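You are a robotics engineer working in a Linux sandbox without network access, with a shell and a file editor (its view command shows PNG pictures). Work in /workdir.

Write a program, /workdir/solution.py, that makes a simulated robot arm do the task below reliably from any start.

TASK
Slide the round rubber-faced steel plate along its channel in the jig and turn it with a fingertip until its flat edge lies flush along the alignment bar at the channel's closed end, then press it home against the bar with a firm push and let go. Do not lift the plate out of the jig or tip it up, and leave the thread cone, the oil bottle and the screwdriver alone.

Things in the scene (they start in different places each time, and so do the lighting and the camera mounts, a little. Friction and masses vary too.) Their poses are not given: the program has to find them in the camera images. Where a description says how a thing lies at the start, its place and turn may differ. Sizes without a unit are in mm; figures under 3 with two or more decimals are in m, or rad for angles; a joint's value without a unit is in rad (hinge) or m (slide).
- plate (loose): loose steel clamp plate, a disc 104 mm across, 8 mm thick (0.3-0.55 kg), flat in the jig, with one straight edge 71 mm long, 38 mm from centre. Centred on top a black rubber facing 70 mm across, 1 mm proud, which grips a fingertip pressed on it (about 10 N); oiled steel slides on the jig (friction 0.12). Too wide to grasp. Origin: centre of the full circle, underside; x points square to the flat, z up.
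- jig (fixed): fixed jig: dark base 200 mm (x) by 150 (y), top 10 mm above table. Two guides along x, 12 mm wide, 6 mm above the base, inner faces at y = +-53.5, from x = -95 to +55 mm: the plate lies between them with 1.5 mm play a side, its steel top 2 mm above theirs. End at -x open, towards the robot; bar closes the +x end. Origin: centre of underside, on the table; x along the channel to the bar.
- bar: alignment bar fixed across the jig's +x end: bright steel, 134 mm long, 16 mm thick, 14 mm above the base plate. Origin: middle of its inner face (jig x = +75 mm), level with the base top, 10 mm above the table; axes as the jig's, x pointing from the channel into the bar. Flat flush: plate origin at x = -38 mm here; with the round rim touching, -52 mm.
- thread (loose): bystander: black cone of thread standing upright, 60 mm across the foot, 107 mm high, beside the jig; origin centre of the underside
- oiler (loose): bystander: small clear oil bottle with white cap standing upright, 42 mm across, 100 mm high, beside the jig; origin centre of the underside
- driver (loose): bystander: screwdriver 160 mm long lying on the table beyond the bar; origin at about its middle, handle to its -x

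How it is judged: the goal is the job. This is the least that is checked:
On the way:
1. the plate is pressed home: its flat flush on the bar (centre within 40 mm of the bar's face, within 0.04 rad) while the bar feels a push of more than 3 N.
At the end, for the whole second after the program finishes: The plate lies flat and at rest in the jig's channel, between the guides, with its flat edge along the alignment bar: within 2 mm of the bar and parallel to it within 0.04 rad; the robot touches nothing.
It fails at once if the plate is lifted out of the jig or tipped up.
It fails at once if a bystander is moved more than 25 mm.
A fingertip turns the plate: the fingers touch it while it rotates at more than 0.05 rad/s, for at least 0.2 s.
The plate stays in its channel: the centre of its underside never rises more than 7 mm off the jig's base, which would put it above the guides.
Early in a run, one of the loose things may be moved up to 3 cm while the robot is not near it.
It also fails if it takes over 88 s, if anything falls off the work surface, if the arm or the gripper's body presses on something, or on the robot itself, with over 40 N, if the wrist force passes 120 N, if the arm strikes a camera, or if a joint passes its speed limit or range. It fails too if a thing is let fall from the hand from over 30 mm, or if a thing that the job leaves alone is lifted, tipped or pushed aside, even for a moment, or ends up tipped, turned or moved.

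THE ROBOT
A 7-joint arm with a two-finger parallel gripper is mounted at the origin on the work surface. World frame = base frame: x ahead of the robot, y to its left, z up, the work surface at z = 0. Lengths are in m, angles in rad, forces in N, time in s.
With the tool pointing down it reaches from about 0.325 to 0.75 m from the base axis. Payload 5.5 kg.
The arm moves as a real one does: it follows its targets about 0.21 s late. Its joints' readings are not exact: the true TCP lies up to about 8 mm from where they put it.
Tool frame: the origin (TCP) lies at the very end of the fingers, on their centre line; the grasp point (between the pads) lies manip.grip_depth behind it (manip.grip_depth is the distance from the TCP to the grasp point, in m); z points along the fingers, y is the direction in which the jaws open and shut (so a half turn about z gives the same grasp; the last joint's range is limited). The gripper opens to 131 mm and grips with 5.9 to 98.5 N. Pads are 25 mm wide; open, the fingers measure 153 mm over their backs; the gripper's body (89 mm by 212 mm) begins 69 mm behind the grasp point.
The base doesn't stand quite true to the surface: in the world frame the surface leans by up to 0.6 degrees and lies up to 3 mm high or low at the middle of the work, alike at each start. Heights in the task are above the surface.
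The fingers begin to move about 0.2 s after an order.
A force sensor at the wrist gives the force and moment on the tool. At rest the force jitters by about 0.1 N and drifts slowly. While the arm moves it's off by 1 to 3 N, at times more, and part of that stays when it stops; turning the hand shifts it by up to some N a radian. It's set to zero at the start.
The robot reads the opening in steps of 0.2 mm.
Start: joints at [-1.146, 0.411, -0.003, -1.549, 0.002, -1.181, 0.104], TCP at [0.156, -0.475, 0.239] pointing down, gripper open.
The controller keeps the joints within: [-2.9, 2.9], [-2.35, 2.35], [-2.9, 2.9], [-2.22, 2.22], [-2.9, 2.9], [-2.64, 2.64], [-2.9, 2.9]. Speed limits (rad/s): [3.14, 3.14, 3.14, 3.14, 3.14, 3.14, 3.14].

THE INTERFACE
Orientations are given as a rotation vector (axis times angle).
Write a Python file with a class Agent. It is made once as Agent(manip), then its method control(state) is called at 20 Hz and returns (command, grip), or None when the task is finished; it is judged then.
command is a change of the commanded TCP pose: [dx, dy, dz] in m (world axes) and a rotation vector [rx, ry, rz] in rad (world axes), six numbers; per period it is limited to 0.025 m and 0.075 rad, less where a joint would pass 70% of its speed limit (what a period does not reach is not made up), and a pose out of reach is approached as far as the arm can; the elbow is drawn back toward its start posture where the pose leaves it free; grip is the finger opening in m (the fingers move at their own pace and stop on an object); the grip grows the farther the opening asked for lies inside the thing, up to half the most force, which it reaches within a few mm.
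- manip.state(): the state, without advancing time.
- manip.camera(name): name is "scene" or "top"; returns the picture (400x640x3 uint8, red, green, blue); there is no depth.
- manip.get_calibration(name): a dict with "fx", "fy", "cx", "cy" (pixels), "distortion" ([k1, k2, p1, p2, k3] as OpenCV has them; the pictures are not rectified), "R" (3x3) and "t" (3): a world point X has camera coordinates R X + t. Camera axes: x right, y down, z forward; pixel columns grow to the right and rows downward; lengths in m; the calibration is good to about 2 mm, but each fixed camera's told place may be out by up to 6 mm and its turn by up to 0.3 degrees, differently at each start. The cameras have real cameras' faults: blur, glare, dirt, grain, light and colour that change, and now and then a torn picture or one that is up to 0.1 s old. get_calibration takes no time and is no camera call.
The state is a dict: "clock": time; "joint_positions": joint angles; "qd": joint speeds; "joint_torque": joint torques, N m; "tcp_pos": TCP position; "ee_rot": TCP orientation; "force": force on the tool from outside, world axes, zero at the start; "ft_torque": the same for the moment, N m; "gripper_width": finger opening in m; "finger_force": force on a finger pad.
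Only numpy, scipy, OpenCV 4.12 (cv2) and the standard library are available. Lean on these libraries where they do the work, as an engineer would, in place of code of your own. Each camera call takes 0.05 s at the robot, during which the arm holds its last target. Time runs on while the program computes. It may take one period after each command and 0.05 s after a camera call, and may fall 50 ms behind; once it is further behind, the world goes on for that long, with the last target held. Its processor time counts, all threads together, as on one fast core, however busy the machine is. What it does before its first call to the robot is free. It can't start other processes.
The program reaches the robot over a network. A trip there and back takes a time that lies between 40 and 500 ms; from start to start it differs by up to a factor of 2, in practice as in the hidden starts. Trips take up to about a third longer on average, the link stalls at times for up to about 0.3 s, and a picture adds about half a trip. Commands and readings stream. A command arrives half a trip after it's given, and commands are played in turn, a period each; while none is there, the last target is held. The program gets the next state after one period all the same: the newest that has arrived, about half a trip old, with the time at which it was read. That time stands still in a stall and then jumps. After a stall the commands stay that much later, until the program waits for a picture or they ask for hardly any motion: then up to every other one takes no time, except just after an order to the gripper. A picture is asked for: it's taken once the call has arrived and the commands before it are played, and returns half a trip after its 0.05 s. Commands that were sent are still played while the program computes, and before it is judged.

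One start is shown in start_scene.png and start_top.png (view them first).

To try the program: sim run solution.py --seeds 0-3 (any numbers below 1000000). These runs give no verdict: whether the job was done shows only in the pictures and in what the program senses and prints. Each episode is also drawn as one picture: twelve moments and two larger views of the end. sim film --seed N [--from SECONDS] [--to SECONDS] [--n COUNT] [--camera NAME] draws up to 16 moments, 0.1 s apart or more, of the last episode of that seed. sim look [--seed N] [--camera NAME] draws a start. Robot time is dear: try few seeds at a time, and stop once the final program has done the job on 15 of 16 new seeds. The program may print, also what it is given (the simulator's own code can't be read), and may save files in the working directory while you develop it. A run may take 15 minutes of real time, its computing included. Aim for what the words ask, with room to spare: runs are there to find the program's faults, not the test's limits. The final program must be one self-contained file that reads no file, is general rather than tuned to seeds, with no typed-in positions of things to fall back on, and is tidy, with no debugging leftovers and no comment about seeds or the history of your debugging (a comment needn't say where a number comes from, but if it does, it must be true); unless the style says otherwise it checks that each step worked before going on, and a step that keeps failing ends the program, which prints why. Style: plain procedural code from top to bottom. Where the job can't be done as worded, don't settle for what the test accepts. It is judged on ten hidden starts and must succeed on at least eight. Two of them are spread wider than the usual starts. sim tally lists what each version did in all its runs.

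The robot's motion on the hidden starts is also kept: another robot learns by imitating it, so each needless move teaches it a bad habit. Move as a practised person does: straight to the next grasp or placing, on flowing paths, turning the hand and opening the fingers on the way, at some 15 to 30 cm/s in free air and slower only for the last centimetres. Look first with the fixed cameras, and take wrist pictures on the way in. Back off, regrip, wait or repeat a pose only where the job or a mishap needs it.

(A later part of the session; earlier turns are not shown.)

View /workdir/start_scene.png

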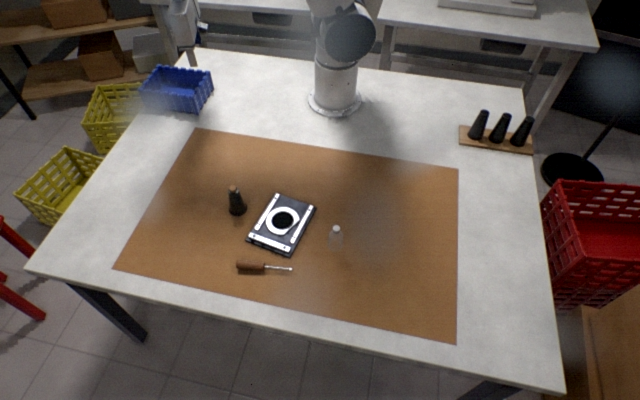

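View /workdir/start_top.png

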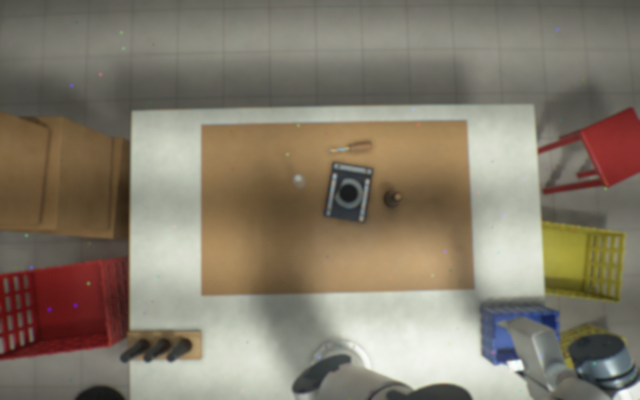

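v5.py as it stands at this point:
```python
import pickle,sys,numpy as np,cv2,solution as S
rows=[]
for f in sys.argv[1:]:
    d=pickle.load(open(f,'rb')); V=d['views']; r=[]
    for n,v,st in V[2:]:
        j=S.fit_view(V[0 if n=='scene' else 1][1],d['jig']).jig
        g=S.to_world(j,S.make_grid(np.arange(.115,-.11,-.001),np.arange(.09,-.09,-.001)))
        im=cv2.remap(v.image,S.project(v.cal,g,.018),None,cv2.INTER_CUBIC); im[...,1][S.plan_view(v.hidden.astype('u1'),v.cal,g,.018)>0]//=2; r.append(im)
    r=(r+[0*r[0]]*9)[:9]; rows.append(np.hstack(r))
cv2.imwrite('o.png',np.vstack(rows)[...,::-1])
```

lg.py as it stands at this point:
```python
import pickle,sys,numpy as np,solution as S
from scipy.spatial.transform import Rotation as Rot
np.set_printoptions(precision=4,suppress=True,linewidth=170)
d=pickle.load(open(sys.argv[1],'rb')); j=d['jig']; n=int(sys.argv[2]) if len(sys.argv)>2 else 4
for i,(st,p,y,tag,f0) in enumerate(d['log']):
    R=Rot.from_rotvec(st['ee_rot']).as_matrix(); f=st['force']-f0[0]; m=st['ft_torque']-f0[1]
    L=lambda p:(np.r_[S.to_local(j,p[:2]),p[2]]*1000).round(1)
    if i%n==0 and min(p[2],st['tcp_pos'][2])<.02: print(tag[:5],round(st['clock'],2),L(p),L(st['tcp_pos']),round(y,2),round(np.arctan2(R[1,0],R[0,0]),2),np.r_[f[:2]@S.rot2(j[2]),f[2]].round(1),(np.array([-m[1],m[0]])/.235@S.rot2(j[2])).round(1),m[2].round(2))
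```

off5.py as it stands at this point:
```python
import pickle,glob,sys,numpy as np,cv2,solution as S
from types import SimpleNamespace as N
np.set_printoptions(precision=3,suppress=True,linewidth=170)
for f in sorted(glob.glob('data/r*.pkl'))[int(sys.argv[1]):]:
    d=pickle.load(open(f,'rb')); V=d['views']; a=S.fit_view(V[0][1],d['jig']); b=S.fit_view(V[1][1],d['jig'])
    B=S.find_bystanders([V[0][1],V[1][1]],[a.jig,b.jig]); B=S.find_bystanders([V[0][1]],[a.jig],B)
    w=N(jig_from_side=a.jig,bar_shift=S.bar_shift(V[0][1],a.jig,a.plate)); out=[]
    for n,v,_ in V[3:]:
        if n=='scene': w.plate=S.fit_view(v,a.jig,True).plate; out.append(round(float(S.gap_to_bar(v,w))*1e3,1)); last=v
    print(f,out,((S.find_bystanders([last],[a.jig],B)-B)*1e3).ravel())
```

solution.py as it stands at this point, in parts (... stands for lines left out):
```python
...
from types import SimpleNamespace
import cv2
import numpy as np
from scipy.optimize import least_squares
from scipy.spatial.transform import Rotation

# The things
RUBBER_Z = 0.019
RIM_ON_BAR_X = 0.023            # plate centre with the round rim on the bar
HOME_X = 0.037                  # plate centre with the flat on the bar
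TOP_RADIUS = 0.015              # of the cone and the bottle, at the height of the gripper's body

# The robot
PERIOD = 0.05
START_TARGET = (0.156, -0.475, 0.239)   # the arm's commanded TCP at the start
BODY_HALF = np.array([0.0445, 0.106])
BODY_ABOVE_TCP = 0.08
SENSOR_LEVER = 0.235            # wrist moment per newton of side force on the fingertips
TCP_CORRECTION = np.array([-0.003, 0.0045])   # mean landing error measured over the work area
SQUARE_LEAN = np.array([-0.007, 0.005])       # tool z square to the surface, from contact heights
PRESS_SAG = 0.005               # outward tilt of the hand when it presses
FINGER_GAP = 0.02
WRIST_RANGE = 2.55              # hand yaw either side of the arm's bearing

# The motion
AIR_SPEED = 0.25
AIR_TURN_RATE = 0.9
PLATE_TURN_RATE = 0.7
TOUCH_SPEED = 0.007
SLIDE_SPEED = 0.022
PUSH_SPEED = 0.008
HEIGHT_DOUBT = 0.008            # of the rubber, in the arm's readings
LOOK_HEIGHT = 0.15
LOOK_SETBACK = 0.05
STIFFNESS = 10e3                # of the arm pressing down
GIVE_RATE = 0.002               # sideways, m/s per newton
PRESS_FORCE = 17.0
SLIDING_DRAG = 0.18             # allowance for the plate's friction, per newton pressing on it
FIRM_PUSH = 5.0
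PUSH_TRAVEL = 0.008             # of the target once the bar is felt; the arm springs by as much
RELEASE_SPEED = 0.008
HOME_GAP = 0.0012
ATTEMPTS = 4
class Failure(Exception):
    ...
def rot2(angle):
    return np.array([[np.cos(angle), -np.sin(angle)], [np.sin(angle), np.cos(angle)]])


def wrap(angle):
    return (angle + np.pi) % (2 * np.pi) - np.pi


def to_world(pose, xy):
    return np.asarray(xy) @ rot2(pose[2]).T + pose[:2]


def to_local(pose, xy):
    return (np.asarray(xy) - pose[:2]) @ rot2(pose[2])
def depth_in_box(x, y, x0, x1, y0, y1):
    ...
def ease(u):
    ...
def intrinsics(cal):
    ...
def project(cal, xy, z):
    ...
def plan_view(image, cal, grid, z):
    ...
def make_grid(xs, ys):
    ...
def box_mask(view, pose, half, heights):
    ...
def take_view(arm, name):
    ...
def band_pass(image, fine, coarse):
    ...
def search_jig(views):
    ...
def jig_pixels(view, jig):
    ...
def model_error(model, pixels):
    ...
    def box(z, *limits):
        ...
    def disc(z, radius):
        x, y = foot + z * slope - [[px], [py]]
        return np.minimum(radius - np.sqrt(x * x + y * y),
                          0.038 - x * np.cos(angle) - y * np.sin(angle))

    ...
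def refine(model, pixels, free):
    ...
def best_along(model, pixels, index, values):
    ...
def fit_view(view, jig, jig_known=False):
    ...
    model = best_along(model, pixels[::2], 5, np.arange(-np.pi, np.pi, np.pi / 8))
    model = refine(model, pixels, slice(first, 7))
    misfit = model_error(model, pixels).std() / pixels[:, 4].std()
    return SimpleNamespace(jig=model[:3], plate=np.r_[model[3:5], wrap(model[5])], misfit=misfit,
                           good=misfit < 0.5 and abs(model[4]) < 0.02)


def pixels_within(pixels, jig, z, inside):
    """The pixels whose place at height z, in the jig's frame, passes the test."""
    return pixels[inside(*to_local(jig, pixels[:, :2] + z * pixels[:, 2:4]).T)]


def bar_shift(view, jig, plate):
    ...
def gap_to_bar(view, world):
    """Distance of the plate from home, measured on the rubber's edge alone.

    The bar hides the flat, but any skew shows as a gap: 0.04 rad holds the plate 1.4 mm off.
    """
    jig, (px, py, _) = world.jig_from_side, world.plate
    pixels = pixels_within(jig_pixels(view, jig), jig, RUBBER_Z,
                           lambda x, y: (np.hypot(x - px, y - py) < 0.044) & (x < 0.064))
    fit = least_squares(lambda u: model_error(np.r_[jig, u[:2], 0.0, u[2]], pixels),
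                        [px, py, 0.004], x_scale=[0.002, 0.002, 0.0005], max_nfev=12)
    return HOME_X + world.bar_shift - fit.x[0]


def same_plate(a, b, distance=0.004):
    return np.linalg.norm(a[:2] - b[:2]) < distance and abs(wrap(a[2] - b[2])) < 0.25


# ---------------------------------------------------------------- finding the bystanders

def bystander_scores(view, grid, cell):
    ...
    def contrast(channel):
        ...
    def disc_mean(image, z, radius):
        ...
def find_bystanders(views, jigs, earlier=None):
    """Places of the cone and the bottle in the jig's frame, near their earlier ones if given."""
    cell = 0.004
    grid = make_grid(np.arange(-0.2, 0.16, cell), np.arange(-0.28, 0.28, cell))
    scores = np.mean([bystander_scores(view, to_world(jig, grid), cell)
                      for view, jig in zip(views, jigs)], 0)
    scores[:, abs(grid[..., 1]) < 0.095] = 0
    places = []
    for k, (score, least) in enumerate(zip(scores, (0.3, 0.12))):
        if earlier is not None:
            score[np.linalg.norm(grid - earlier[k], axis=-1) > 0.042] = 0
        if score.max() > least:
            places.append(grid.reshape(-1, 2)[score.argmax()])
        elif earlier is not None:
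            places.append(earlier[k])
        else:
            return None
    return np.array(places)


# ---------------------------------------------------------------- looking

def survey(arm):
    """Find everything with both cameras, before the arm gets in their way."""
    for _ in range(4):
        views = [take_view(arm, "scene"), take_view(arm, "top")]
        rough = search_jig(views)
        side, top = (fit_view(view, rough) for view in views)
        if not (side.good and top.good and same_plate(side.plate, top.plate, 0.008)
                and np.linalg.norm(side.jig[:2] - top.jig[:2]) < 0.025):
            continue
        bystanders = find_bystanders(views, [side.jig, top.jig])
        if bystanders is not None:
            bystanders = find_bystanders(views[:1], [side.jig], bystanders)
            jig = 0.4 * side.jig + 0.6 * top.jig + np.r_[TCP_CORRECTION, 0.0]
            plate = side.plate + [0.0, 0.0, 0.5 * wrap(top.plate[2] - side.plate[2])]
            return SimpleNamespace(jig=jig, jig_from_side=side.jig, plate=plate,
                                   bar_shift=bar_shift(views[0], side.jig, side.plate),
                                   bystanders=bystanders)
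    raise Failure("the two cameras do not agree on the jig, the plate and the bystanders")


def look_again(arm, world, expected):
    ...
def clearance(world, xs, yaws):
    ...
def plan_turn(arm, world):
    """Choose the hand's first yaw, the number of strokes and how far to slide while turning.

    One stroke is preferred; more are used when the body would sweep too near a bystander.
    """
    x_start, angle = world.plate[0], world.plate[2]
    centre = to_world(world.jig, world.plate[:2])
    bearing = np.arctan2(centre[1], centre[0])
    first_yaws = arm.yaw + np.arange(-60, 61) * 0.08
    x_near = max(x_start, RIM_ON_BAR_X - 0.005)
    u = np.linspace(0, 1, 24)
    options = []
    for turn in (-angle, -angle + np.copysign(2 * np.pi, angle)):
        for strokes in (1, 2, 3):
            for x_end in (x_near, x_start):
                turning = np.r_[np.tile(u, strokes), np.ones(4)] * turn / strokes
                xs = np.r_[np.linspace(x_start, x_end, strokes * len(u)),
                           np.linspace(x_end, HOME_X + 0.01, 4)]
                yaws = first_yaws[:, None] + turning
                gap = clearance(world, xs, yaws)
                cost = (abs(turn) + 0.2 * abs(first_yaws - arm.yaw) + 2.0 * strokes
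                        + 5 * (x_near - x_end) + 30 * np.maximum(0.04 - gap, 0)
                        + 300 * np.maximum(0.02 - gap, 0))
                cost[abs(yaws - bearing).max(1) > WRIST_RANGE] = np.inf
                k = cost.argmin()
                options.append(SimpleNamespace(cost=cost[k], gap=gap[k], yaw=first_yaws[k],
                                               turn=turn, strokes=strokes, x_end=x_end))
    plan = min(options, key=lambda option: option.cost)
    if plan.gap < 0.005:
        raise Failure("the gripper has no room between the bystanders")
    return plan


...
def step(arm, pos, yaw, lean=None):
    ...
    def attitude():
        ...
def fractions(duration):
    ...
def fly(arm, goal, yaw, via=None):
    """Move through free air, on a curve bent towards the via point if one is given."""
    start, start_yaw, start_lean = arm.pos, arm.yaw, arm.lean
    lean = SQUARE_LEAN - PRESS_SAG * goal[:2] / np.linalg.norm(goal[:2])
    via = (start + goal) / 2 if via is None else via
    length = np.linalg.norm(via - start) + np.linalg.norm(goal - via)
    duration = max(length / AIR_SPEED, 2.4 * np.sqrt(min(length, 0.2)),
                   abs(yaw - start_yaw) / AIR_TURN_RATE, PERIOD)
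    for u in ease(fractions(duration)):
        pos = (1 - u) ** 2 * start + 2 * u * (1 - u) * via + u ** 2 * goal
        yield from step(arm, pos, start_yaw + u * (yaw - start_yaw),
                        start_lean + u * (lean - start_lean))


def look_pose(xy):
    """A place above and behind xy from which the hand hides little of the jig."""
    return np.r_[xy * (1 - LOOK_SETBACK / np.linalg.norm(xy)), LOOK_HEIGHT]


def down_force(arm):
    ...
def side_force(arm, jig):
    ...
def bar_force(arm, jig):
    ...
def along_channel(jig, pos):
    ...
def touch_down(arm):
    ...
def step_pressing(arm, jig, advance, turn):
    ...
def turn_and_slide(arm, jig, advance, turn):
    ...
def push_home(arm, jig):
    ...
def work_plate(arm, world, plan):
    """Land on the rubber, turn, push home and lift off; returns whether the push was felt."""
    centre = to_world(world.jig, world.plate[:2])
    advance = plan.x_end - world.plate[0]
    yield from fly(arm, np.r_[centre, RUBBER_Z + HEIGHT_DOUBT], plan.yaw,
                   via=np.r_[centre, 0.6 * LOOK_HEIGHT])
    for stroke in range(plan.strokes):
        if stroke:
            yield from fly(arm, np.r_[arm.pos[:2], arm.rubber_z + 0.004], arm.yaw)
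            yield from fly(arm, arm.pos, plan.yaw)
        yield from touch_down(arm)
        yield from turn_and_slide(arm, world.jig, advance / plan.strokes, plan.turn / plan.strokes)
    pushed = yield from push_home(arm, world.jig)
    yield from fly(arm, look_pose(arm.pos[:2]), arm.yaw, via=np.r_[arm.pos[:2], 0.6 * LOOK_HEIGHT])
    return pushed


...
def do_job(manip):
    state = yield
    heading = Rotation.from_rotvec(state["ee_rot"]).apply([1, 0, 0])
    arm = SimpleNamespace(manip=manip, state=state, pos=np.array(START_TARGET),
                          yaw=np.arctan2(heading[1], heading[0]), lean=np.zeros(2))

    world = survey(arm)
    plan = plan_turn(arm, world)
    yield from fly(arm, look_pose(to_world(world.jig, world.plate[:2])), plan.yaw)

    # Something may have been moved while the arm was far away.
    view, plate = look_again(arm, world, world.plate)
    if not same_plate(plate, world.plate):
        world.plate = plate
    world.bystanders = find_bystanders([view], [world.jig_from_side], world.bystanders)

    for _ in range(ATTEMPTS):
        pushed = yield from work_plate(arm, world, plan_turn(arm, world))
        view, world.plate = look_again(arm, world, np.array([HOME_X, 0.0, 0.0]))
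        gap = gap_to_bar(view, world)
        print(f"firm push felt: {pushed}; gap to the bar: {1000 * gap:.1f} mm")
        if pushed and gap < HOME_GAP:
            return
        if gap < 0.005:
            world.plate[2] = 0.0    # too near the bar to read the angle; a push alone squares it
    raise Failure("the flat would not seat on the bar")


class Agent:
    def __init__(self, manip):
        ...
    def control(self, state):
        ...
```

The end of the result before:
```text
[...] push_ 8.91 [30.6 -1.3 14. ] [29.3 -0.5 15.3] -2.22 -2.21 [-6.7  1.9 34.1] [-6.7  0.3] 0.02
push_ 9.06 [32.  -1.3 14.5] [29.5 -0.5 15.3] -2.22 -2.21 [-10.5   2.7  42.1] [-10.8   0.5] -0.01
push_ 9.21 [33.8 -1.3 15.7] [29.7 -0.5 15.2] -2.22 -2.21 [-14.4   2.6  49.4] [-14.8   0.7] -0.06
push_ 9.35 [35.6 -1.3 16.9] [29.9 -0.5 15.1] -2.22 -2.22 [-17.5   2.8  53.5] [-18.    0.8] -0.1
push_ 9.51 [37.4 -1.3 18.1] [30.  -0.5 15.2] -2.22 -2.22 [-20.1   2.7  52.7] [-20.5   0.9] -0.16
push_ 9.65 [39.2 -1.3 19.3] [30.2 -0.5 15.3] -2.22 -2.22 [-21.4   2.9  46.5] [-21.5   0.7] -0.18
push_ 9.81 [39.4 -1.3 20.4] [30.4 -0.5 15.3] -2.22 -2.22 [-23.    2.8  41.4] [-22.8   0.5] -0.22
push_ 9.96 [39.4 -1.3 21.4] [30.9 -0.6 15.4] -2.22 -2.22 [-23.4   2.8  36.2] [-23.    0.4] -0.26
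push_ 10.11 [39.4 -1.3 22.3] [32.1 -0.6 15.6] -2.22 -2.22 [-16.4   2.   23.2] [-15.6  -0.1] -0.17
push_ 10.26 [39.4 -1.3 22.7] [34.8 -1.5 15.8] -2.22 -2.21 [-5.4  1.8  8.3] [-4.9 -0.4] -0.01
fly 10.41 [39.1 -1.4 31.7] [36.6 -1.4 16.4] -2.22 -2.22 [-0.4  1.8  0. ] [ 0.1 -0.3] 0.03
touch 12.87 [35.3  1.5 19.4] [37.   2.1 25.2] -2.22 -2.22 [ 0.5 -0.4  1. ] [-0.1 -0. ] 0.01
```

```bash
cd /workdir; cat > v6.py <<'E'
import pickle,sys,numpy as np,cv2,solution as S
rows=[]
for f in sys.argv[1:]:
    d=pickle.load(open(f,'rb')); V=d['views']; r=[]
    for n,v,st in (V[0],V[2],V[-1]):
        u,w=S.project(v.cal,d['jig'][None,:2],.03)[0].astype(int)
        r.append(cv2.resize(v.image[w-50:w+40,u-80:u+80],None,fx=3.6,fy=3.6,interpolation=cv2.INTER_CUBIC))
    rows.append(np.hstack(r))
cv2.imwrite('o.png',np.vstack(rows)[...,::-1])
E
python3 v6.py data/r20378338.pkl data/r20259109.pkl data/r20259201.pkl; cp o.png o2.png; python3 v5.py data/r20378338.pkl data/r20367957.pkl; python3 -c "
import cv2; a=cv2.imread('o.png')[:,:900]; cv2.imwrite('o.png',cv2.resize(a,None,fx=2,fy=2,interpolation=cv2.INTER_CUBIC))"; python3 lg.py data/r20378338.pkl 4 | head -75; sim tally
```

View /workdir/o2.png

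View /workdir/o.png

```text
touch 4.45 [-30.1   2.8  19.8] [-29.6   2.5  25.2] -0.93 -0.93 [-0.1  0.   1. ] [-0.1  0. ] -0.0
touch 4.65 [-30.1   2.8  18.3] [-29.9   2.7  21.7] -0.93 -0.93 [ 0.1 -0.1  0.2] [-0.  0.] -0.0
touch 4.85 [-30.1   2.8  16.9] [-30.1   2.7  19.4] -0.93 -0.93 [0.2 0.1 0.3] [-0.  0.] 0.01
touch 5.05 [-30.1   2.8  15.5] [-30.2   2.7  17.7] -0.93 -0.93 [-0.1 -0.3  0.1] [-0.  0.] -0.0
turn_ 5.24 [-30.1   2.8  15.2] [-29.7   2.7  16.8] -0.94 -0.93 [-1.2 -0.3 10.3] [-1.2  0.3] 0.0
turn_ 5.44 [-30.1   2.8  15.1] [-28.5   2.8  16.7] -0.99 -0.93 [-2.6 -0.3 22.2] [-2.4  0.1] 0.01
turn_ 5.64 [-30.1   2.8  15.2] [-28.1   2.9  16.6] -1.11 -0.94 [-1.9 -0.3 21.7] [-1.6 -0.1] 0.1
turn_ 5.84 [-30.1   2.8  15.2] [-27.1   3.4  16.6] -1.27 -1.01 [-0.9 -0.7 21.4] [-1.  -0.3] 0.11
turn_ 6.04 [-30.1   2.8  15.2] [-26.2   4.1  16.5] -1.46 -1.12 [-0.3 -1.2 19.1] [-0.4 -0.1] 0.09
turn_ 6.25 [-30.1   2.8  15.2] [-26.3   4.1  16.5] -1.67 -1.29 [-0.3 -0.5 19. ] [-0.3  0. ] 0.09
turn_ 6.44 [-30.1   2.8  15.2] [-26.3   4.1  16.4] -1.87 -1.47 [-1.  -1.  19.3] [-0.3  0.1] 0.09
turn_ 6.65 [-30.1   3.   15.2] [-26.1   5.1  16.4] -2.06 -1.69 [-0.8  3.2 19.3] [-0.1  2.7] 0.12
turn_ 6.85 [-30.1   4.   15.2] [-25.9   6.1  16.3] -2.21 -1.88 [-1.3  4.9 19.2] [0.1 4.9] 0.15
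turn_ 7.04 [-30.1   5.6  15.2] [-25.8   6.8  16.3] -2.31 -2.06 [-1.   5.8 18.9] [0.3 5.8] 0.15
turn_ 7.25 [-30.1   7.3  15.2] [-25.8   7.8  16.2] -2.35 -2.21 [-0.7  5.7 19.1] [0.4 5.3] 0.14
push_ 7.45 [-25.7   8.3  15.2] [-25.9   8.5  16.2] -2.35 -2.3 [-1.8  2.8 19.6] [0.4 3.1] 0.11
push_ 7.64 [-21.3   8.7  15.1] [-26.    8.8  16.3] -2.35 -2.34 [-2.5  3.1 12.8] [-0.6  3.3] 0.08
push_ 7.84 [-16.9   8.9  15.1] [-23.4   9.   16.2] -2.35 -2.35 [-4.5  1.7 19.8] [-2.7  1.4] -0.03
push_ 8.05 [-12.5   8.9  15.2] [-18.8   9.1  16.1] -2.35 -2.35 [-5.2  0.5 24.5] [-3.3  1.1] -0.04
push_ 8.25 [-8.1  8.9 15.4] [-14.3   9.1  16. ] -2.35 -2.35 [-5.7  1.4 30. ] [-3.9  1.6] -0.04
push_ 8.44 [-3.7  9.  15.6] [-10.    9.2  16. ] -2.35 -2.35 [-6.3  1.6 33.2] [-4.3  2.1] -0.04
push_ 8.65 [ 0.7  9.3 15.8] [-5.5  9.2 15.9] -2.35 -2.35 [-6.1  2.4 34.4] [-4.4  2.3] -0.04
push_ 8.85 [ 5.1  9.5 15.8] [-1.3  9.3 15.9] -2.35 -2.35 [-5.7  1.7 32.2] [-4.   1.9] -0.04
push_ 9.04 [ 9.5  9.6 15.8] [ 2.6  9.3 16. ] -2.35 -2.35 [-5.4  0.5 26.7] [-3.4  1.1] -0.04
push_ 9.24 [13.9  9.6 15.8] [ 6.7  9.4 16.1] -2.35 -2.35 [-4.3  0.2 19.5] [-2.6  0.3] -0.03
push_ 9.45 [17.7  9.6 15.8] [10.9  9.6 16.2] -2.35 -2.35 [-3.7  0.3 10.5] [-1.6 -0.2] -0.03
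push_ 9.64 [20.8  9.6 15.6] [14.8  9.7 16.2] -2.35 -2.35 [-3.1  0.5  8. ] [-1.4 -0.1] -0.03
push_ 9.85 [23.4  9.6 15.5] [18.7  9.7 16.1] -2.35 -2.35 [-3.6 -0.2  9.5] [-1.5 -0.1] -0.03
push_ 10.05 [25.5  9.6 15.4] [21.9  9.7 16.1] -2.35 -2.35 [-3.7 -0.  10.4] [-1.6 -0. ] -0.04
push_ 10.24 [27.2  9.6 15.2] [24.4  9.7 16.1] -2.35 -2.35 [-3.2  0.4 11.6] [-1.8  0.1] -0.03
push_ 10.44 [28.8  9.6 15.1] [26.6  9.7 16.1] -2.35 -2.35 [-4.1  0.6 12.6] [-1.9  0.1] -0.03
push_ 10.65 [30.6  9.6 15.1] [27.2  9.7 16. ] -2.35 -2.35 [-8.4  1.  19.1] [-6.5  0.8] -0.09
push_ 10.84 [33.   9.6 15.4] [27.5  9.7 15.9] -2.35 -2.35 [-12.4   1.5  25.2] [-10.7   1.3] -0.16
push_ 11.05 [35.4  9.6 16. ] [27.8  9.7 15.9] -2.35 -2.35 [-17.1   1.7  29.3] [-15.4   1.7] -0.26
push_ 11.24 [37.8  9.6 16.6] [28.4  9.6 15.9] -2.35 -2.35 [-20.    1.6  27.2] [-18.2   1.7] -0.32
push_ 11.44 [38.   9.6 17.2] [32.9  9.5 16. ] -2.35 -2.35 [-12.3   0.3  15.2] [-9.7  0.6] -0.21
push_ 11.65 [38.   9.6 17.8] [36.2  9.5 16.1] -2.35 -2.35 [-6.3  0.4  7.3] [-4.5  0.3] -0.11
push_ 11.84 [38.   9.6 18.5] [36.3  9.4 16.1] -2.35 -2.35 [-7.9  1.  12.9] [-5.9  0.8] -0.14
push_ 12.05 [38.   9.6 19.1] [36.4  9.4 16. ] -2.35 -2.35 [-9.5  1.3 18.2] [-7.5  0.9] -0.16
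push_ 12.25 [38.   9.6 19.9] [36.4  9.4 15.9] -2.35 -2.35 [-10.9   1.3  23.2] [-8.9  0.9] -0.18
push_ 12.45 [38.   9.6 20.6] [36.6  9.4 16. ] -2.35 -2.35 [-10.1   0.2  15.2] [-7.9 -0.1] -0.19
fly 12.64 [38.   9.5 25.2] [37.9  9.7 16.2] -2.35 -2.35 [-3.5 -0.2  1.7] [-1.2 -0.2] -0.04
fly 12.85 [35.5  8.5 53. ] [38.   9.8 18.5] -2.35 -2.35 [-2.4  0.3 -0.3] [-0. -0.] -0.02
touch 15.33 [35.1  0.8 18.6] [35.9  1.1 22.5] -2.35 -2.35 [ 0.1  0.  -0.1] [-0.1 -0. ] 0.0
touch 15.53 [35.1  0.8 17.2] [35.3  0.8 19.8] -2.35 -2.35 [ 0.2 -0.   0.1] [-0.  0.] 0.0
touch 15.72 [35.1  0.8 15.8] [35.1  0.7 18. ] -2.35 -2.35 [ 0.5 -0.2  0.6] [-0.  0.] 0.01
touch 15.93 [35.1  0.8 14.4] [35.   0.6 16.5] -2.35 -2.35 [ 0.1 -0.3 -0. ] [-0. -0.] 0.0
push_ 16.12 [35.9  0.8 14.4] [35.1  0.6 16.1] -2.35 -2.35 [-4.   0.5 14.8] [-4.2  0.4] -0.02
push_ 16.32 [37.9  0.8 14.5] [35.1  0.6 16. ] -2.35 -2.35 [-6.6  0.7 23.2] [-7.   0.6] -0.04
push_ 16.53 [40.3  0.8 15.2] [35.2  0.6 15.9] -2.35 -2.35 [-10.    1.9  33.2] [-10.5   2.1] -0.07
push_ 16.73 [42.7  0.8 16.5] [35.3  0.5 15.8] -2.35 -2.35 [-15.6   3.1  41.2] [-15.8   3.2] -0.1
push_ 16.93 [44.7  0.8 17.8] [35.4  0.5 15.8] -2.35 -2.35 [-19.4   3.8  39. ] [-19.5   3.5] -0.14
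push_ 17.12 [44.7  0.8 19. ] [35.6  0.4 15.9] -2.35 -2.35 [-21.4   3.7  32.4] [-21.7   3.7] -0.12
push_ 17.32 [44.7  0.8 20. ] [35.7  0.3 16. ] -2.35 -2.35 [-21.    3.4  24.9] [-20.7   3.6] -0.11
push_ 17.52 [44.7  0.8 20.8] [35.7  0.3 16.1] -2.35 -2.35 [-19.    3.9  21.5] [-19.1   3.8] -0.1
push_ 17.73 [44.7  0.8 21.5] [35.8  0.2 16.1] -2.35 -2.35 [-17.5   4.1  19.8] [-17.7   4. ] -0.08
push_ 17.93 [44.7  0.8 22.2] [35.8 -0.1 16.1] -2.35 -2.35 [-16.7   3.8  19.1] [-16.5   3.7] -0.08
push_ 18.12 [44.7  0.8 22.9] [35.7 -0.3 16.2] -2.35 -2.35 [-15.6   3.6  17.9] [-15.5   3.6] -0.07
push_ 18.33 [44.7  0.8 23.5] [35.7 -0.5 16.2] -2.35 -2.35 [-14.4   3.5  17.1] [-14.5   3.4] -0.06
push_ 18.52 [44.7  0.8 24.2] [36.  -0.7 16.3] -2.35 -2.35 [-10.6   1.5  10.5] [-10.1   1.8] -0.05
fly 18.73 [44.   0.5 39.1] [40.6 -1.1 18.4] -2.35 -2.35 [-0.6 -0.1 -0.3] [-0.1  0. ] -0.0
touch 21.13 [35.4 -0.3 19.4] [37.2  0.4 24.9] -2.35 -2.35 [0.1 0.3 0.8] [ 0. -0.] 0.0
touch 21.34 [35.4 -0.3 17.9] [35.9 -0.2 21. ] -2.35 -2.35 [ 0.1 -0.3  0. ] [-0. -0.] 0.0
touch 21.53 [35.4 -0.3 16.5] [35.5 -0.4 18.9] -2.35 -2.35 [-0.2  0.1  0.2] [-0.  0.] 0.0
touch 21.73 [35.4 -0.3 15.1] [35.4 -0.4 17.3] -2.35 -2.35 [-0.1 -0.1  0.1] [-0.  0.] -0.01
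turn_ 21.93 [35.4 -0.3 14.5] [35.3 -0.4 16.2] -2.35 -2.35 [-2.1  0.3  7.5] [-2.   0.1] -0.01
push_ 22.13 [37.2 -0.3 14.5] [35.4 -0.5 16. ] -2.35 -2.35 [-6.2  0.5 21.7] [-6.4  0.4] -0.0
push_ 22.33 [39.6 -0.3 14.9] [35.4 -0.5 15.9] -2.35 -2.35 [-7.7  0.9 28.3] [-8.1  0.6] -0.0
push_ 22.54 [42.  -0.3 16. ] [35.4 -0.5 15.8] -2.35 -2.35 [-13.7   3.2  40.9] [-14.5   3. ] -0.01
push_ 22.74 [44.4 -0.3 17.4] [35.5 -0.5 15.8] -2.35 -2.35 [-18.2   3.6  40.4] [-18.7   3.5] -0.01
push_ 22.94 [44.6 -0.3 18.7] [35.6 -0.5 15.9] -2.35 -2.35 [-20.8   4.1  35.2] [-21.2   3.8] -0.02
push_ 23.14 [44.6 -0.3 19.7] [35.8 -0.6 16. ] -2.35 -2.35 [-20.5   4.1  26.3] [-21.    3.9] -0.05
push_ 23.34 [44.6 -0.3 20.6] [35.9 -0.6 16.1] -2.35 -2.35 [-18.8   4.3  21.1] [-19.   4.] -0.06
push_ 23.54 [44.6 -0.3 21.2] [35.9 -0.7 16.1] -2.35 -2.35 [-17.2   4.6  18.2] [-17.4   4.3] -0.05
push_ 23.73 [44.6 -0.3 21.9] [36.5 -0.8 16.2] -2.35 -2.35 [-11.8   3.1  10.7] [-11.2   2.3] -0.04
version 1, probe.py: 8 runs, on seeds 0-7; peak wrist force 1 N, highest fall 0 mm, largest shift of a thing to be left alone 0 mm
version 2, x.py: 1 runs, on seeds 1; peak wrist force 35 N, highest fall 0 mm, largest shift of a thing to be left alone 0 mm
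version 3, x.py: 3 runs, on seeds 0-2; peak wrist force 57 N, highest fall 0 mm, largest shift of a thing to be left alone 0 mm
version 4, x.py: 3 runs, on seeds 0-2; peak wrist force 53 N, highest fall 0 mm, largest shift of a thing to be left alone 0 mm
version 5, x.py: 4 runs, on seeds 0,3-5; peak wrist force 99 N, highest fall 0 mm, largest shift of a thing to be left alone 0 mm
version 6, x.py: 4 runs, on seeds 0,3-5; peak wrist force 66 N, highest fall 0 mm, largest shift of a thing to be left alone 0 mm
version 7, x.py: 2 runs, on seeds 3-4; peak wrist force 62 N, highest fall 0 mm, largest shift of a thing to be left alone 0 mm
version 8, x.py: 2 runs, on seeds 4,6; peak wrist force 59 N, highest fall 0 mm, largest shift of a thing to be left alone 0 mm
version 9, x.py: 4 runs, on seeds 7-10; peak wrist force 56 N, highest fall 0 mm, largest shift of a thing to be left alone 0 mm
version 10, x.py: 4 runs, on seeds 4,7,11-12; peak wrist force 59 N, highest fall 0 mm, largest shift of a thing to be left alone 0 mm
The program as it stands hasn't run.
Exception ignored on flushing sys.stdout:
BrokenPipeError: [Errno 32] Broken pipe
```

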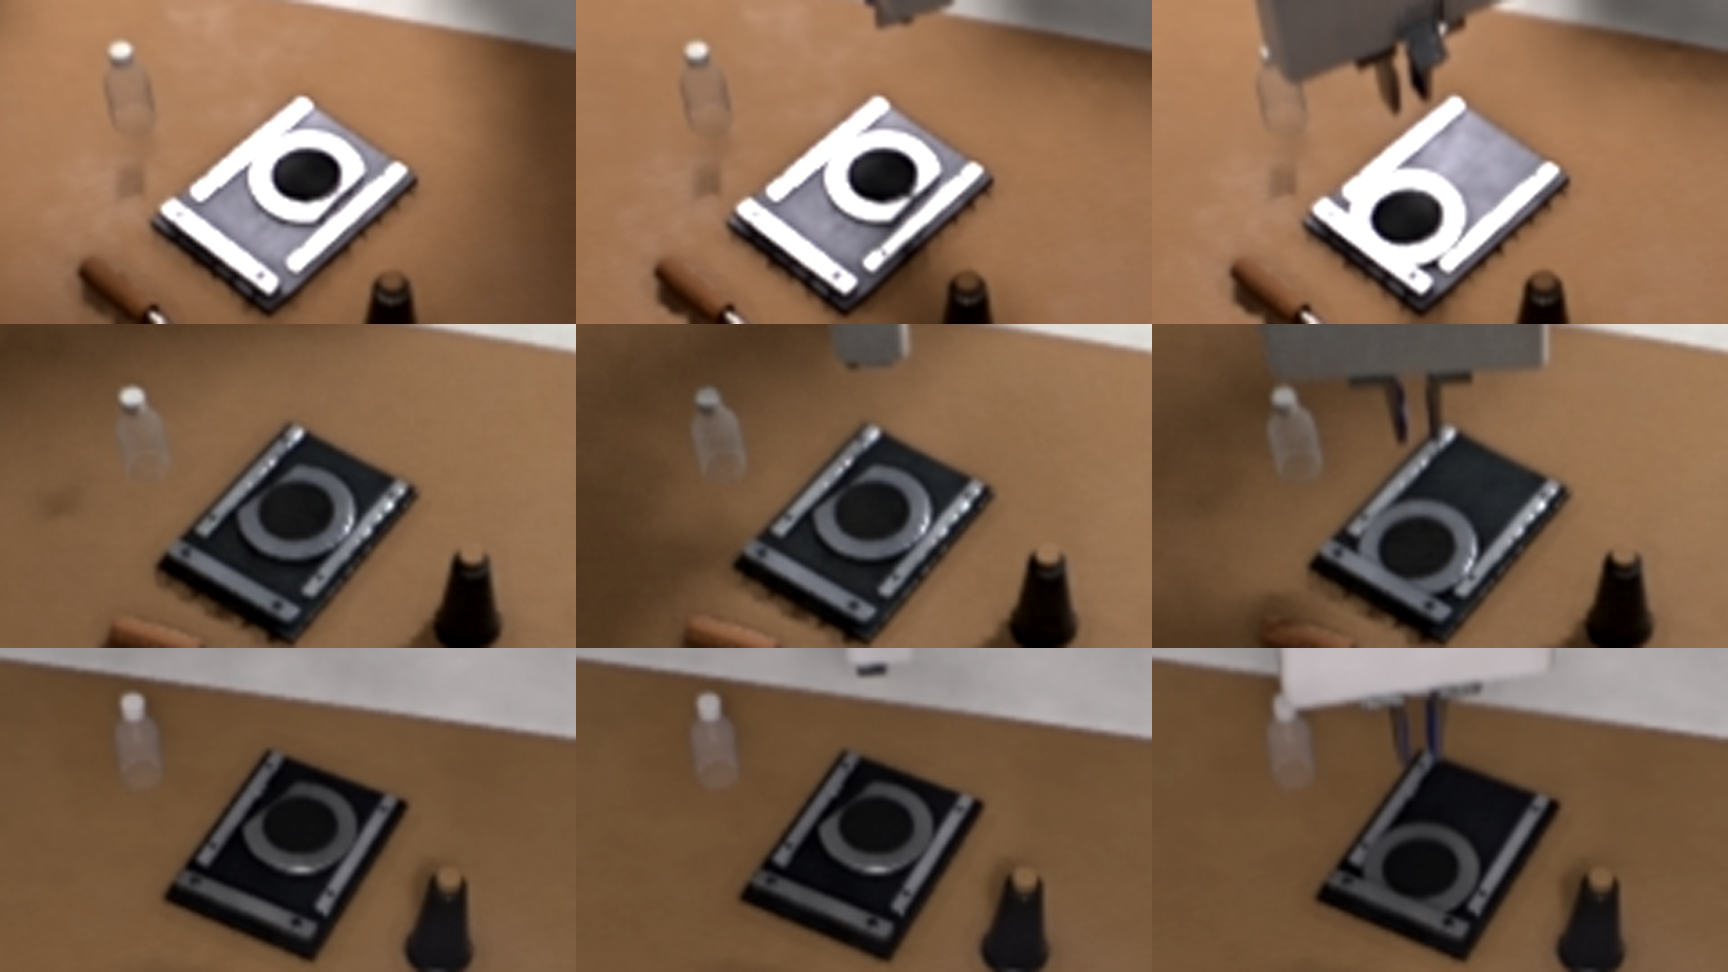

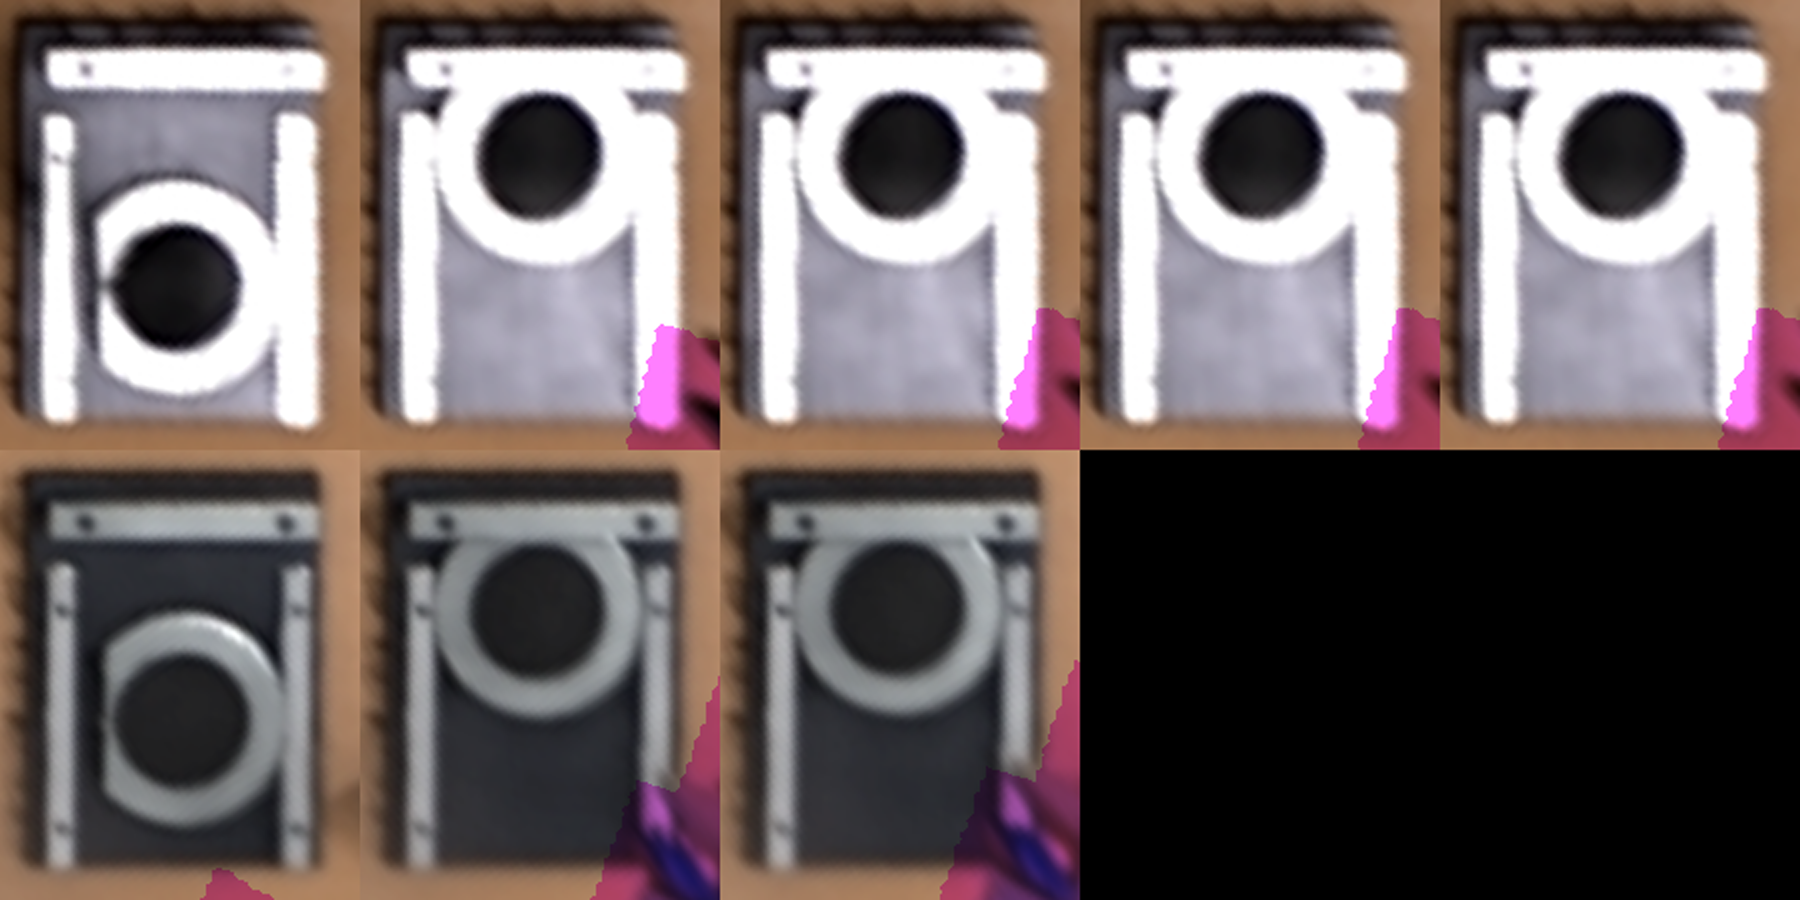

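```bash
cd /workdir; python3 - <<'E'
s=open('solution.py').read()
a=s.index("    fit = least_squares(lambda u: model_error(np.r_[jig, u[:2], 0.0"); b=s.index("    return HOME_X + world.bar_shift")
s=s[:a]+'''    places = to_local(jig, pixels[:, :2] + RUBBER_Z * pixels[:, 2:4])

    def disc_error(disc):
        edge = np.tanh((disc[2] - np.linalg.norm(places - disc[:2], axis=1)) / disc[3])
        basis = np.c_[edge, np.ones(len(edge))]
        return basis @ np.linalg.lstsq(basis, pixels[:, 4], rcond=None)[0] - pixels[:, 4]

    # The radius is left free because glare from the steel eats into the black disc.
    fit = least_squares(disc_error, [px, py, 0.035, 0.003], x_scale=0.001, max_nfev=20)
'''+s[b:]
s=s.replace("np.hypot(x - px, y - py) < 0.044) & (x < 0.064))","np.hypot(x - px, y - py) < 0.043) & (x < 0.067))")
open('solution.py','w').write(s)
E
python3 off5.py 3 | cut -d[ -f1,2
cat > qd.py <<'E'
import pickle,glob,numpy as np
for f in sorted(glob.glob('data/r*.pkl')):
    L=pickle.load(open(f,'rb'))['log']; Q=np.abs([l[0]['qd'] for l in L]); i,j=np.unravel_index(Q.argmax(),Q.shape)
    print(f,round(Q.max()/3.14,2),'joint',j+1,L[i][3],round(L[i][0]['clock'],2),L[i][0]['tcp_pos'].round(3))
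E
python3 qd.py
```

```text
data/r19762224.pkl [-0.1] 
data/r19764172.pkl [0.0] 
data/r19768134.pkl [0.1] 
data/r19827892.pkl [1.8, 2.0] 
data/r19829597.pkl [-0.2, 0.7] 
data/r19835769.pkl [-1.3, -2.1, -2.0] 
data/r19838023.pkl [4.5, 5.0, 1.3, 0.8] 
data/r19994609.pkl [-0.1, 0.2, 0.5] 
data/r19998738.pkl [-2.0, -2.1, -2.2, -2.1] 
data/r20000161.pkl [-0.2, 0.0, -0.2] 
data/r20007982.pkl [3.5, 2.0, -0.7, -0.5, -0.4] 
data/r20113037.pkl [65.6, 52.2, 64.7, 53.3] 
data/r20114005.pkl [71.6, 53.5, 70.8, 53.3] 
data/r20226265.pkl [72.2, 57.0] 
data/r20230080.pkl [64.8, 53.8] 
data/r20258962.pkl [0.7] 
data/r20259109.pkl [0.5] 
data/r20259201.pkl [1.8] 
data/r20260245.pkl [0.7] 
data/r20362433.pkl [0.2] 
data/r20363617.pkl [-0.8] 
data/r20367957.pkl [1.4, -0.3] 
data/r20378338.pkl [-3.3, -3.6, -3.6, -3.6] 
data/r19675845.pkl 0.29 joint 7 turn_and_slide 7.58 [ 0.619 -0.111  0.015]
data/r19678420.pkl 0.29 joint 7 turn_and_slide 9.26 [0.561 0.097 0.016]
data/r19680962.pkl 0.29 joint 7 turn_and_slide 8.74 [ 0.624 -0.053  0.016]
data/r19762224.pkl 0.28 joint 7 turn_and_slide 6.94 [ 0.619 -0.112  0.015]
data/r19764172.pkl 0.29 joint 7 turn_and_slide 8.03 [ 0.625 -0.053  0.016]
data/r19768134.pkl 0.29 joint 7 turn_and_slide 8.66 [0.561 0.098 0.016]
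data/r19827892.pkl 0.63 joint 7 fly 12.01 [ 0.377 -0.181  0.177]
data/r19829597.pkl 0.29 joint 7 turn_and_slide 8.03 [ 0.625 -0.053  0.016]
data/r19835769.pkl 0.29 joint 1 fly 2.34 [ 0.29  -0.151  0.192]
data/r19838023.pkl 0.27 joint 7 turn_and_slide 7.83 [0.518 0.002 0.016]
data/r19994609.pkl 0.63 joint 7 fly 13.1 [ 0.373 -0.193  0.178]
data/r19998738.pkl 0.57 joint 7 fly 14.18 [ 0.389 -0.115  0.176]
data/r20000161.pkl 0.54 joint 7 fly 28.38 [ 0.42  -0.227  0.18 ]
data/r20007982.pkl 0.64 joint 7 fly 22.8 [ 0.394 -0.191  0.177]
data/r20113037.pkl 0.28 joint 1 fly 46.27 [ 0.389 -0.134  0.175]
data/r20114005.pkl 0.28 joint 7 fly 19.27 [ 0.413 -0.112  0.171]
data/r20226265.pkl 0.28 joint 7 turn_and_slide 25.34 [0.491 0.021 0.016]
data/r20230080.pkl 0.29 joint 7 turn_and_slide 28.72 [0.546 0.017 0.016]
data/r20258962.pkl 0.48 joint 7 fly 2.02 [ 0.308 -0.277  0.193]
data/r20259109.pkl 0.28 joint 7 fly 2.27 [ 0.319 -0.273  0.196]
data/r20259201.pkl 0.34 joint 7 fly 2.21 [ 0.292 -0.183  0.188]
data/r20260245.pkl 0.28 joint 7 turn_and_slide 8.03 [0.514 0.057 0.016]
data/r20362433.pkl 0.34 joint 7 fly 2.21 [ 0.292 -0.183  0.188]
data/r20363617.pkl 0.28 joint 7 turn_and_slide 7.63 [0.521 0.008 0.016]
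data/r20367957.pkl 0.29 joint 7 turn_and_slide 7.11 [0.637 0.053 0.016]
data/r20378338.pkl 0.26 joint 7 turn_and_slide 6.65 [ 0.5   -0.018  0.016]
```

```bash
cd /workdir; cat > off6.py <<'E'
import pickle,glob,sys,numpy as np,cv2,solution as S
from scipy.optimize import least_squares
def disc(v,j,p,xmax,r=None,grad=True):
    px=S.pixels_within(S.jig_pixels(v,j),j,.019,lambda x,y:(np.hypot(x-p[0],y-p[1])<.043)&(x<xmax))
    L=S.to_local(j,px[:,:2]+.019*px[:,2:4])
    def f(u):
        e=np.tanh(((r or u[2])-np.linalg.norm(L-u[:2],axis=1))/u[3]); B=np.c_[e,e*0+1]
        if grad: B=np.c_[B,L-p[:2],(L-p[:2])*e[:,None]]
        return B@np.linalg.lstsq(B,px[:,4],rcond=None)[0]-px[:,4]
    return least_squares(f,[*p[:2],.035,.003],x_scale=.001,max_nfev=20).x
print('full  fixed  whole  wholegrad  r0')
for f in sorted(glob.glob('data/r*.pkl'))[3:]:
    if any(k in f for k in('2011','2022','2023')): continue
    d=pickle.load(open(f,'rb')); V=d['views']; a=S.fit_view(V[0][1],d['jig']); j=a.jig; h=.037+S.bar_shift(V[0][1],j,a.plate)
    r0=disc(V[0][1],j,a.plate,1)[2]
    for n,v,_ in V[3:]:
        if n!='scene': continue
        p=S.fit_view(v,j,True).plate
        print(f,np.round(1e3*(h-np.array([p[0],disc(v,j,p,.064,.035)[0],disc(v,j,p,1,None,False)[0],disc(v,j,p,1)[0],disc(v,j,p,.064,r0)[0]])),1),round(r0*1e3,1),round(h*1e3-37,1))
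E
python3 off6.py
```

```text
full  fixed  whole  wholegrad  r0
data/r19762224.pkl [-0.3 -0.7 -0.2 -0.3 -0. ] 33.5 -0.1
data/r19764172.pkl [ 0.8  0.1 -0.2 -0.2  0.2] 34.6 -0.8
data/r19768134.pkl [ 0.2 -0.4  0.1 -0.   0.1] 33.8 0.3
data/r19827892.pkl [1.8 1.6 1.6 1.5 1.9] 33.9 -0.0
data/r19827892.pkl [1.8 1.7 1.9 1.7 2.1] 33.9 -0.0
data/r19829597.pkl [ 0.8  0.1 -0.4 -0.1  0.2] 34.6 -0.8
data/r19829597.pkl [ 0.8  0.2  0.5 -0.1  0.3] 34.6 -0.8
data/r19835769.pkl [ 1.1  1.1 -1.2  1.   1.1] 35.0 0.1
data/r19835769.pkl [ 1.   0.1 -1.5  0.3  0.2] 35.0 0.1
data/r19835769.pkl [ 0.5  0.4 -1.5  0.5  0.4] 35.0 0.1
data/r19838023.pkl [5.6 3.8 4.5 4.8 4.7] 32.2 -0.1
data/r19838023.pkl [5.9 4.1 5.  5.2 5.1] 32.2 -0.1
data/r19838023.pkl [ 2.5 -0.4  1.3  1.5  1.6] 32.2 -0.1
data/r19838023.pkl [ 2.  -1.   0.8  1.   1. ] 32.2 -0.1
data/r19994609.pkl [ 0.3 -0.1 -0.2  0.1  0.3] 33.9 -0.1
data/r19994609.pkl [ 0.3 -0.   0.2  0.2  0.5] 33.9 -0.1
data/r19994609.pkl [ 0.3 -0.   0.5  0.2  0.4] 33.9 -0.1
data/r19998738.pkl [ 0.5  0.3 -1.4  0.3  0.3] 35.0 0.2
data/r19998738.pkl [ 0.4  0.6 -1.6  0.6  0.6] 35.0 0.2
data/r19998738.pkl [ 0.4  0.2 -1.2  0.4  0.2] 35.0 0.2
data/r19998738.pkl [ 1.   0.9 -1.3  0.6  0.9] 35.0 0.2
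data/r20000161.pkl [ 0.7  0.2 -0.4 -0.1  0.3] 34.6 -0.7
data/r20000161.pkl [ 0.7  0.3 -0.3 -0.1  0.4] 34.6 -0.7
data/r20000161.pkl [ 0.7  0.1 -0.5 -0.2  0.3] 34.6 -0.7
data/r20007982.pkl [4.4 2.2 3.5 3.7 3.6] 32.2 -0.1
data/r20007982.pkl [3.  0.9 1.9 2.2 2.2] 32.2 -0.1
data/r20007982.pkl [ 0.5 -3.  -0.7 -0.5 -0.6] 32.2 -0.1
data/r20007982.pkl [ 0.6 -2.1 -0.6 -0.3 -0.3] 32.2 -0.1
data/r20007982.pkl [ 0.8 -2.  -0.4 -0.2 -0.1] 32.2 -0.1
data/r20258962.pkl [1.6 0.4 0.7 0.7 0.9] 34.0 -0.6
data/r20259109.pkl [1.2 0.4 0.3 0.3 0.7] 34.2 -0.6
data/r20259201.pkl [2.  2.  1.6 1.6 2.1] 34.5 0.1
data/r20260245.pkl [ 1.7 -0.1  0.7  0.8  0.9] 33.4 -0.3
data/r20362433.pkl [0.6 0.3 0.2 0.3 0.5] 34.5 0.1
data/r20363617.pkl [ 0.5 -2.8 -0.8 -0.6 -0.6] 32.2 -0.1
data/r20367957.pkl [1.1 1.1 1.3 1.2 1.5] 34.0 -0.6
data/r20367957.pkl [-0.5 -0.6 -0.4 -0.5 -0.1] 34.0 -0.6
data/r20378338.pkl [-2.5 -5.3 -3.4 -3.2 -2.9] 31.5 -2.4
data/r20378338.pkl [-2.8 -5.7 -3.6 -3.4 -3.2] 31.5 -2.4
data/r20378338.pkl [-2.8 -5.7 -3.6 -3.4 -3.3] 31.5 -2.4
data/r20378338.pkl [-2.8 -5.7 -3.6 -3.4 -3.3] 31.5 -2.4
```

```bash
cd /workdir; python3 - <<'E'
s=open('solution.py').read()
a=s.index("def pixels_within"); b=s.index("def same_plate(")
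s=s[:a]+'''def fit_edges(view, jig, z, region, draw, guess):
    """Fit the few numbers of a small drawing to the pixels in a region of the jig at height z."""
    pixels = jig_pixels(view, jig)
    x, y = to_local(jig, pixels[:, :2] + z * pixels[:, 2:4]).T
    inside = region(x, y)
    x, y, brightness = x[inside], y[inside], pixels[inside, 4]

    def error(numbers):
        basis = np.column_stack([np.ones(len(x)), *draw(x, y, *numbers)])
        return basis @ np.linalg.lstsq(basis, brightness, rcond=None)[0] - brightness

    return least_squares(error, guess, x_scale=0.001, max_nfev=20).x


def bar_face_x(view, jig, plate):
    """The bar's inner face, from the middle of its bright top, which glare does not shift."""
    def region(x, y):
        return (abs(x - 0.083) < 0.017) & (abs(y) < 0.06) & (np.hypot(x - plate[0], y) > 0.06)

    def draw(x, y, middle, half_width, blur):
        return np.tanh((x - middle + half_width) / blur), np.tanh((x - middle - half_width) / blur)

    return fit_edges(view, jig, 0.024, region, draw, [0.083, 0.008, 0.003])[0] - 0.008


def gap_to_bar(view, world):
    """Distance of the plate from home, from the middle of its rubber.

    The bar hides the flat, but any skew shows as a gap: 0.04 rad holds the plate 1.4 mm off.
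    """
    px, py, _ = world.plate

    def region(x, y):
        return np.hypot(x - px, y - py) < 0.043

    def draw(x, y, cx, cy, radius, blur):
        edge = np.tanh((radius - np.hypot(x - cx, y - cy)) / blur)
        return edge, x, y, edge * x, edge * y

    centre = fit_edges(view, world.jig_from_side, RUBBER_Z, region, draw, [px, py, 0.035, 0.003])
    return world.bar_face_x - FLAT_DISTANCE - centre[0]


'''+s[b:]
s=s.replace("bar_shift=bar_shift(views[0]","bar_face_x=bar_face_x(views[0]")
s=s.replace("RIM_ON_BAR_X = 0.023 ","FLAT_DISTANCE = 0.038           # from the plate's centre\nRIM_ON_BAR_X = 0.023 ").replace("0.038 - x * np.cos","FLAT_DISTANCE - x * np.cos")
# hidden bystanders keep their earlier place
s=s.replace("""        if score.max() > least:
            places""","""        if score.max() > least:
            places""")
s=s.replace("""    world.bystanders = find_bystanders([view], [world.jig_from_side], world.bystanders)
""","""    update_bystanders(view, world)
""")
s=s.replace('''# ---------------------------------------------------------------- looking''','''def update_bystanders(view, world):
    """Take the new place of each bystander that the hand does not hide."""
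    places = find_bystanders([view], [world.jig_from_side], world.bystanders)
    for k, place in enumerate(to_world(world.jig_from_side, world.bystanders)):
        if not view.hidden[box_mask(view, np.r_[place, 0.0], (0.01, 0.01), (0.0, 0.1))].any():
            world.bystanders[k] = places[k]


# ---------------------------------------------------------------- looking''')
s=s.replace("""    duration = max(length / AIR_SPEED, 2.4 * np.sqrt(min(length, 0.2)),
                   abs(yaw - start_yaw) / AIR_TURN_RATE, PERIOD)""","""    turn = max(abs(yaw - start_yaw), 0.8 * abs(yaw - start_yaw - bearing(goal) + bearing(start)))
    duration = max(length / AIR_SPEED, 2.4 * np.sqrt(min(length, 0.2)), turn / AIR_TURN_RATE,
                   PERIOD)""")
s=s.replace("def to_world(","def bearing(pos):\n    return np.arctan2(pos[1], pos[0])\n\n\ndef to_world(")
s=s.replace("""    centre = to_world(world.jig, world.plate[:2])
    bearing = np.arctan2(centre[1], centre[0])
""","").replace("abs(yaws - bearing)","abs(yaws - bearing(world.jig))").replace("yaw=np.arctan2(heading[1], heading[0])","yaw=bearing(heading)")
s=s.replace("""    return np.r_[xy * (1 - LOOK_SETBACK / np.linalg.norm(xy)), LOOK_HEIGHT]""","""    reach = np.linalg.norm(xy)
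    return np.r_[xy * max(reach - LOOK_SETBACK, LEAST_REACH) / reach, LOOK_HEIGHT]""").replace("WRIST_RANGE = 2.55","LEAST_REACH = 0.35\nWRIST_RANGE = 2.55")
open('solution.py','w').write(s)
s=open('off5.py').read()
s=s.replace("bar_shift=S.bar_shift(","bar_face_x=S.bar_face_x(").replace("print(f,out,((S.find_bystanders([last],[a.jig],B)-B)*1e3).ravel())","w.bystanders=B.copy(); S.update_bystanders(last,w); print(f,round(w.bar_face_x*1e3,1),out,((w.bystanders-B)*1e3).ravel())")
open('off5.py','w').write(s)
E
python3 off5.py 3
```

```text
data/r19762224.pkl 74.7 [-0.6] [0. 0. 0. 0.]
data/r19764172.pkl 74.6 [0.3] [0. 0. 0. 0.]
data/r19768134.pkl 75.0 [-0.4] [ 4. -4.  0.  0.]
data/r19827892.pkl 75.0 [1.6, 1.7] [0. 0. 0. 0.]
data/r19829597.pkl 74.6 [0.3, 0.3] [0. 0. 0. 0.]
data/r19835769.pkl 75.2 [1.0, 0.4, 0.6] [0. 0. 0. 0.]
data/r19838023.pkl 74.3 [4.3, 4.7, 0.9, 0.5] [-4.  0.  0.  0.]
data/r19994609.pkl 75.0 [0.2, 0.2, 0.2] [0. 0. 0. 0.]
data/r19998738.pkl 75.2 [0.4, 0.6, 0.5, 0.7] [0. 0. 0. 0.]
data/r20000161.pkl 74.7 [0.4, 0.4, 0.3] [0. 0. 0. 0.]
data/r20007982.pkl 74.4 [3.2, 1.7, -1.0, -0.9, -0.7] [-4.  0.  0.  0.]
data/r20113037.pkl 75.0 [64.5, 51.9, 63.8, 52.5] [0. 0. 0. 0.]
data/r20114005.pkl 74.4 [71.0, 53.2, 70.2, 52.9] [-4.  0.  0.  0.]
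data/r20226265.pkl 74.4 [71.7, 56.8] [-4.  0.  0.  0.]
data/r20230080.pkl 75.0 [64.6, 55.5] [0. 0. 0. 0.]
data/r20258962.pkl 74.7 [1.0] [-4.  0.  0.  0.]
data/r20259109.pkl 74.6 [0.5] [0. 0. 0. 0.]
data/r20259201.pkl 75.4 [1.9] [ 0. -4.  0.  0.]
data/r20260245.pkl 74.9 [0.9] [0. 0. 0. 0.]
data/r20362433.pkl 75.4 [0.5] [ 0. -4.  0.  0.]
data/r20363617.pkl 74.4 [-1.1] [0. 0. 0. 0.]
data/r20367957.pkl 74.7 [1.5, -0.2] [0. 0. 0. 0.]
data/r20378338.pkl 75.6 [-0.3, -0.5, -0.5, -0.5] [-4.  0.  0.  0.]
```

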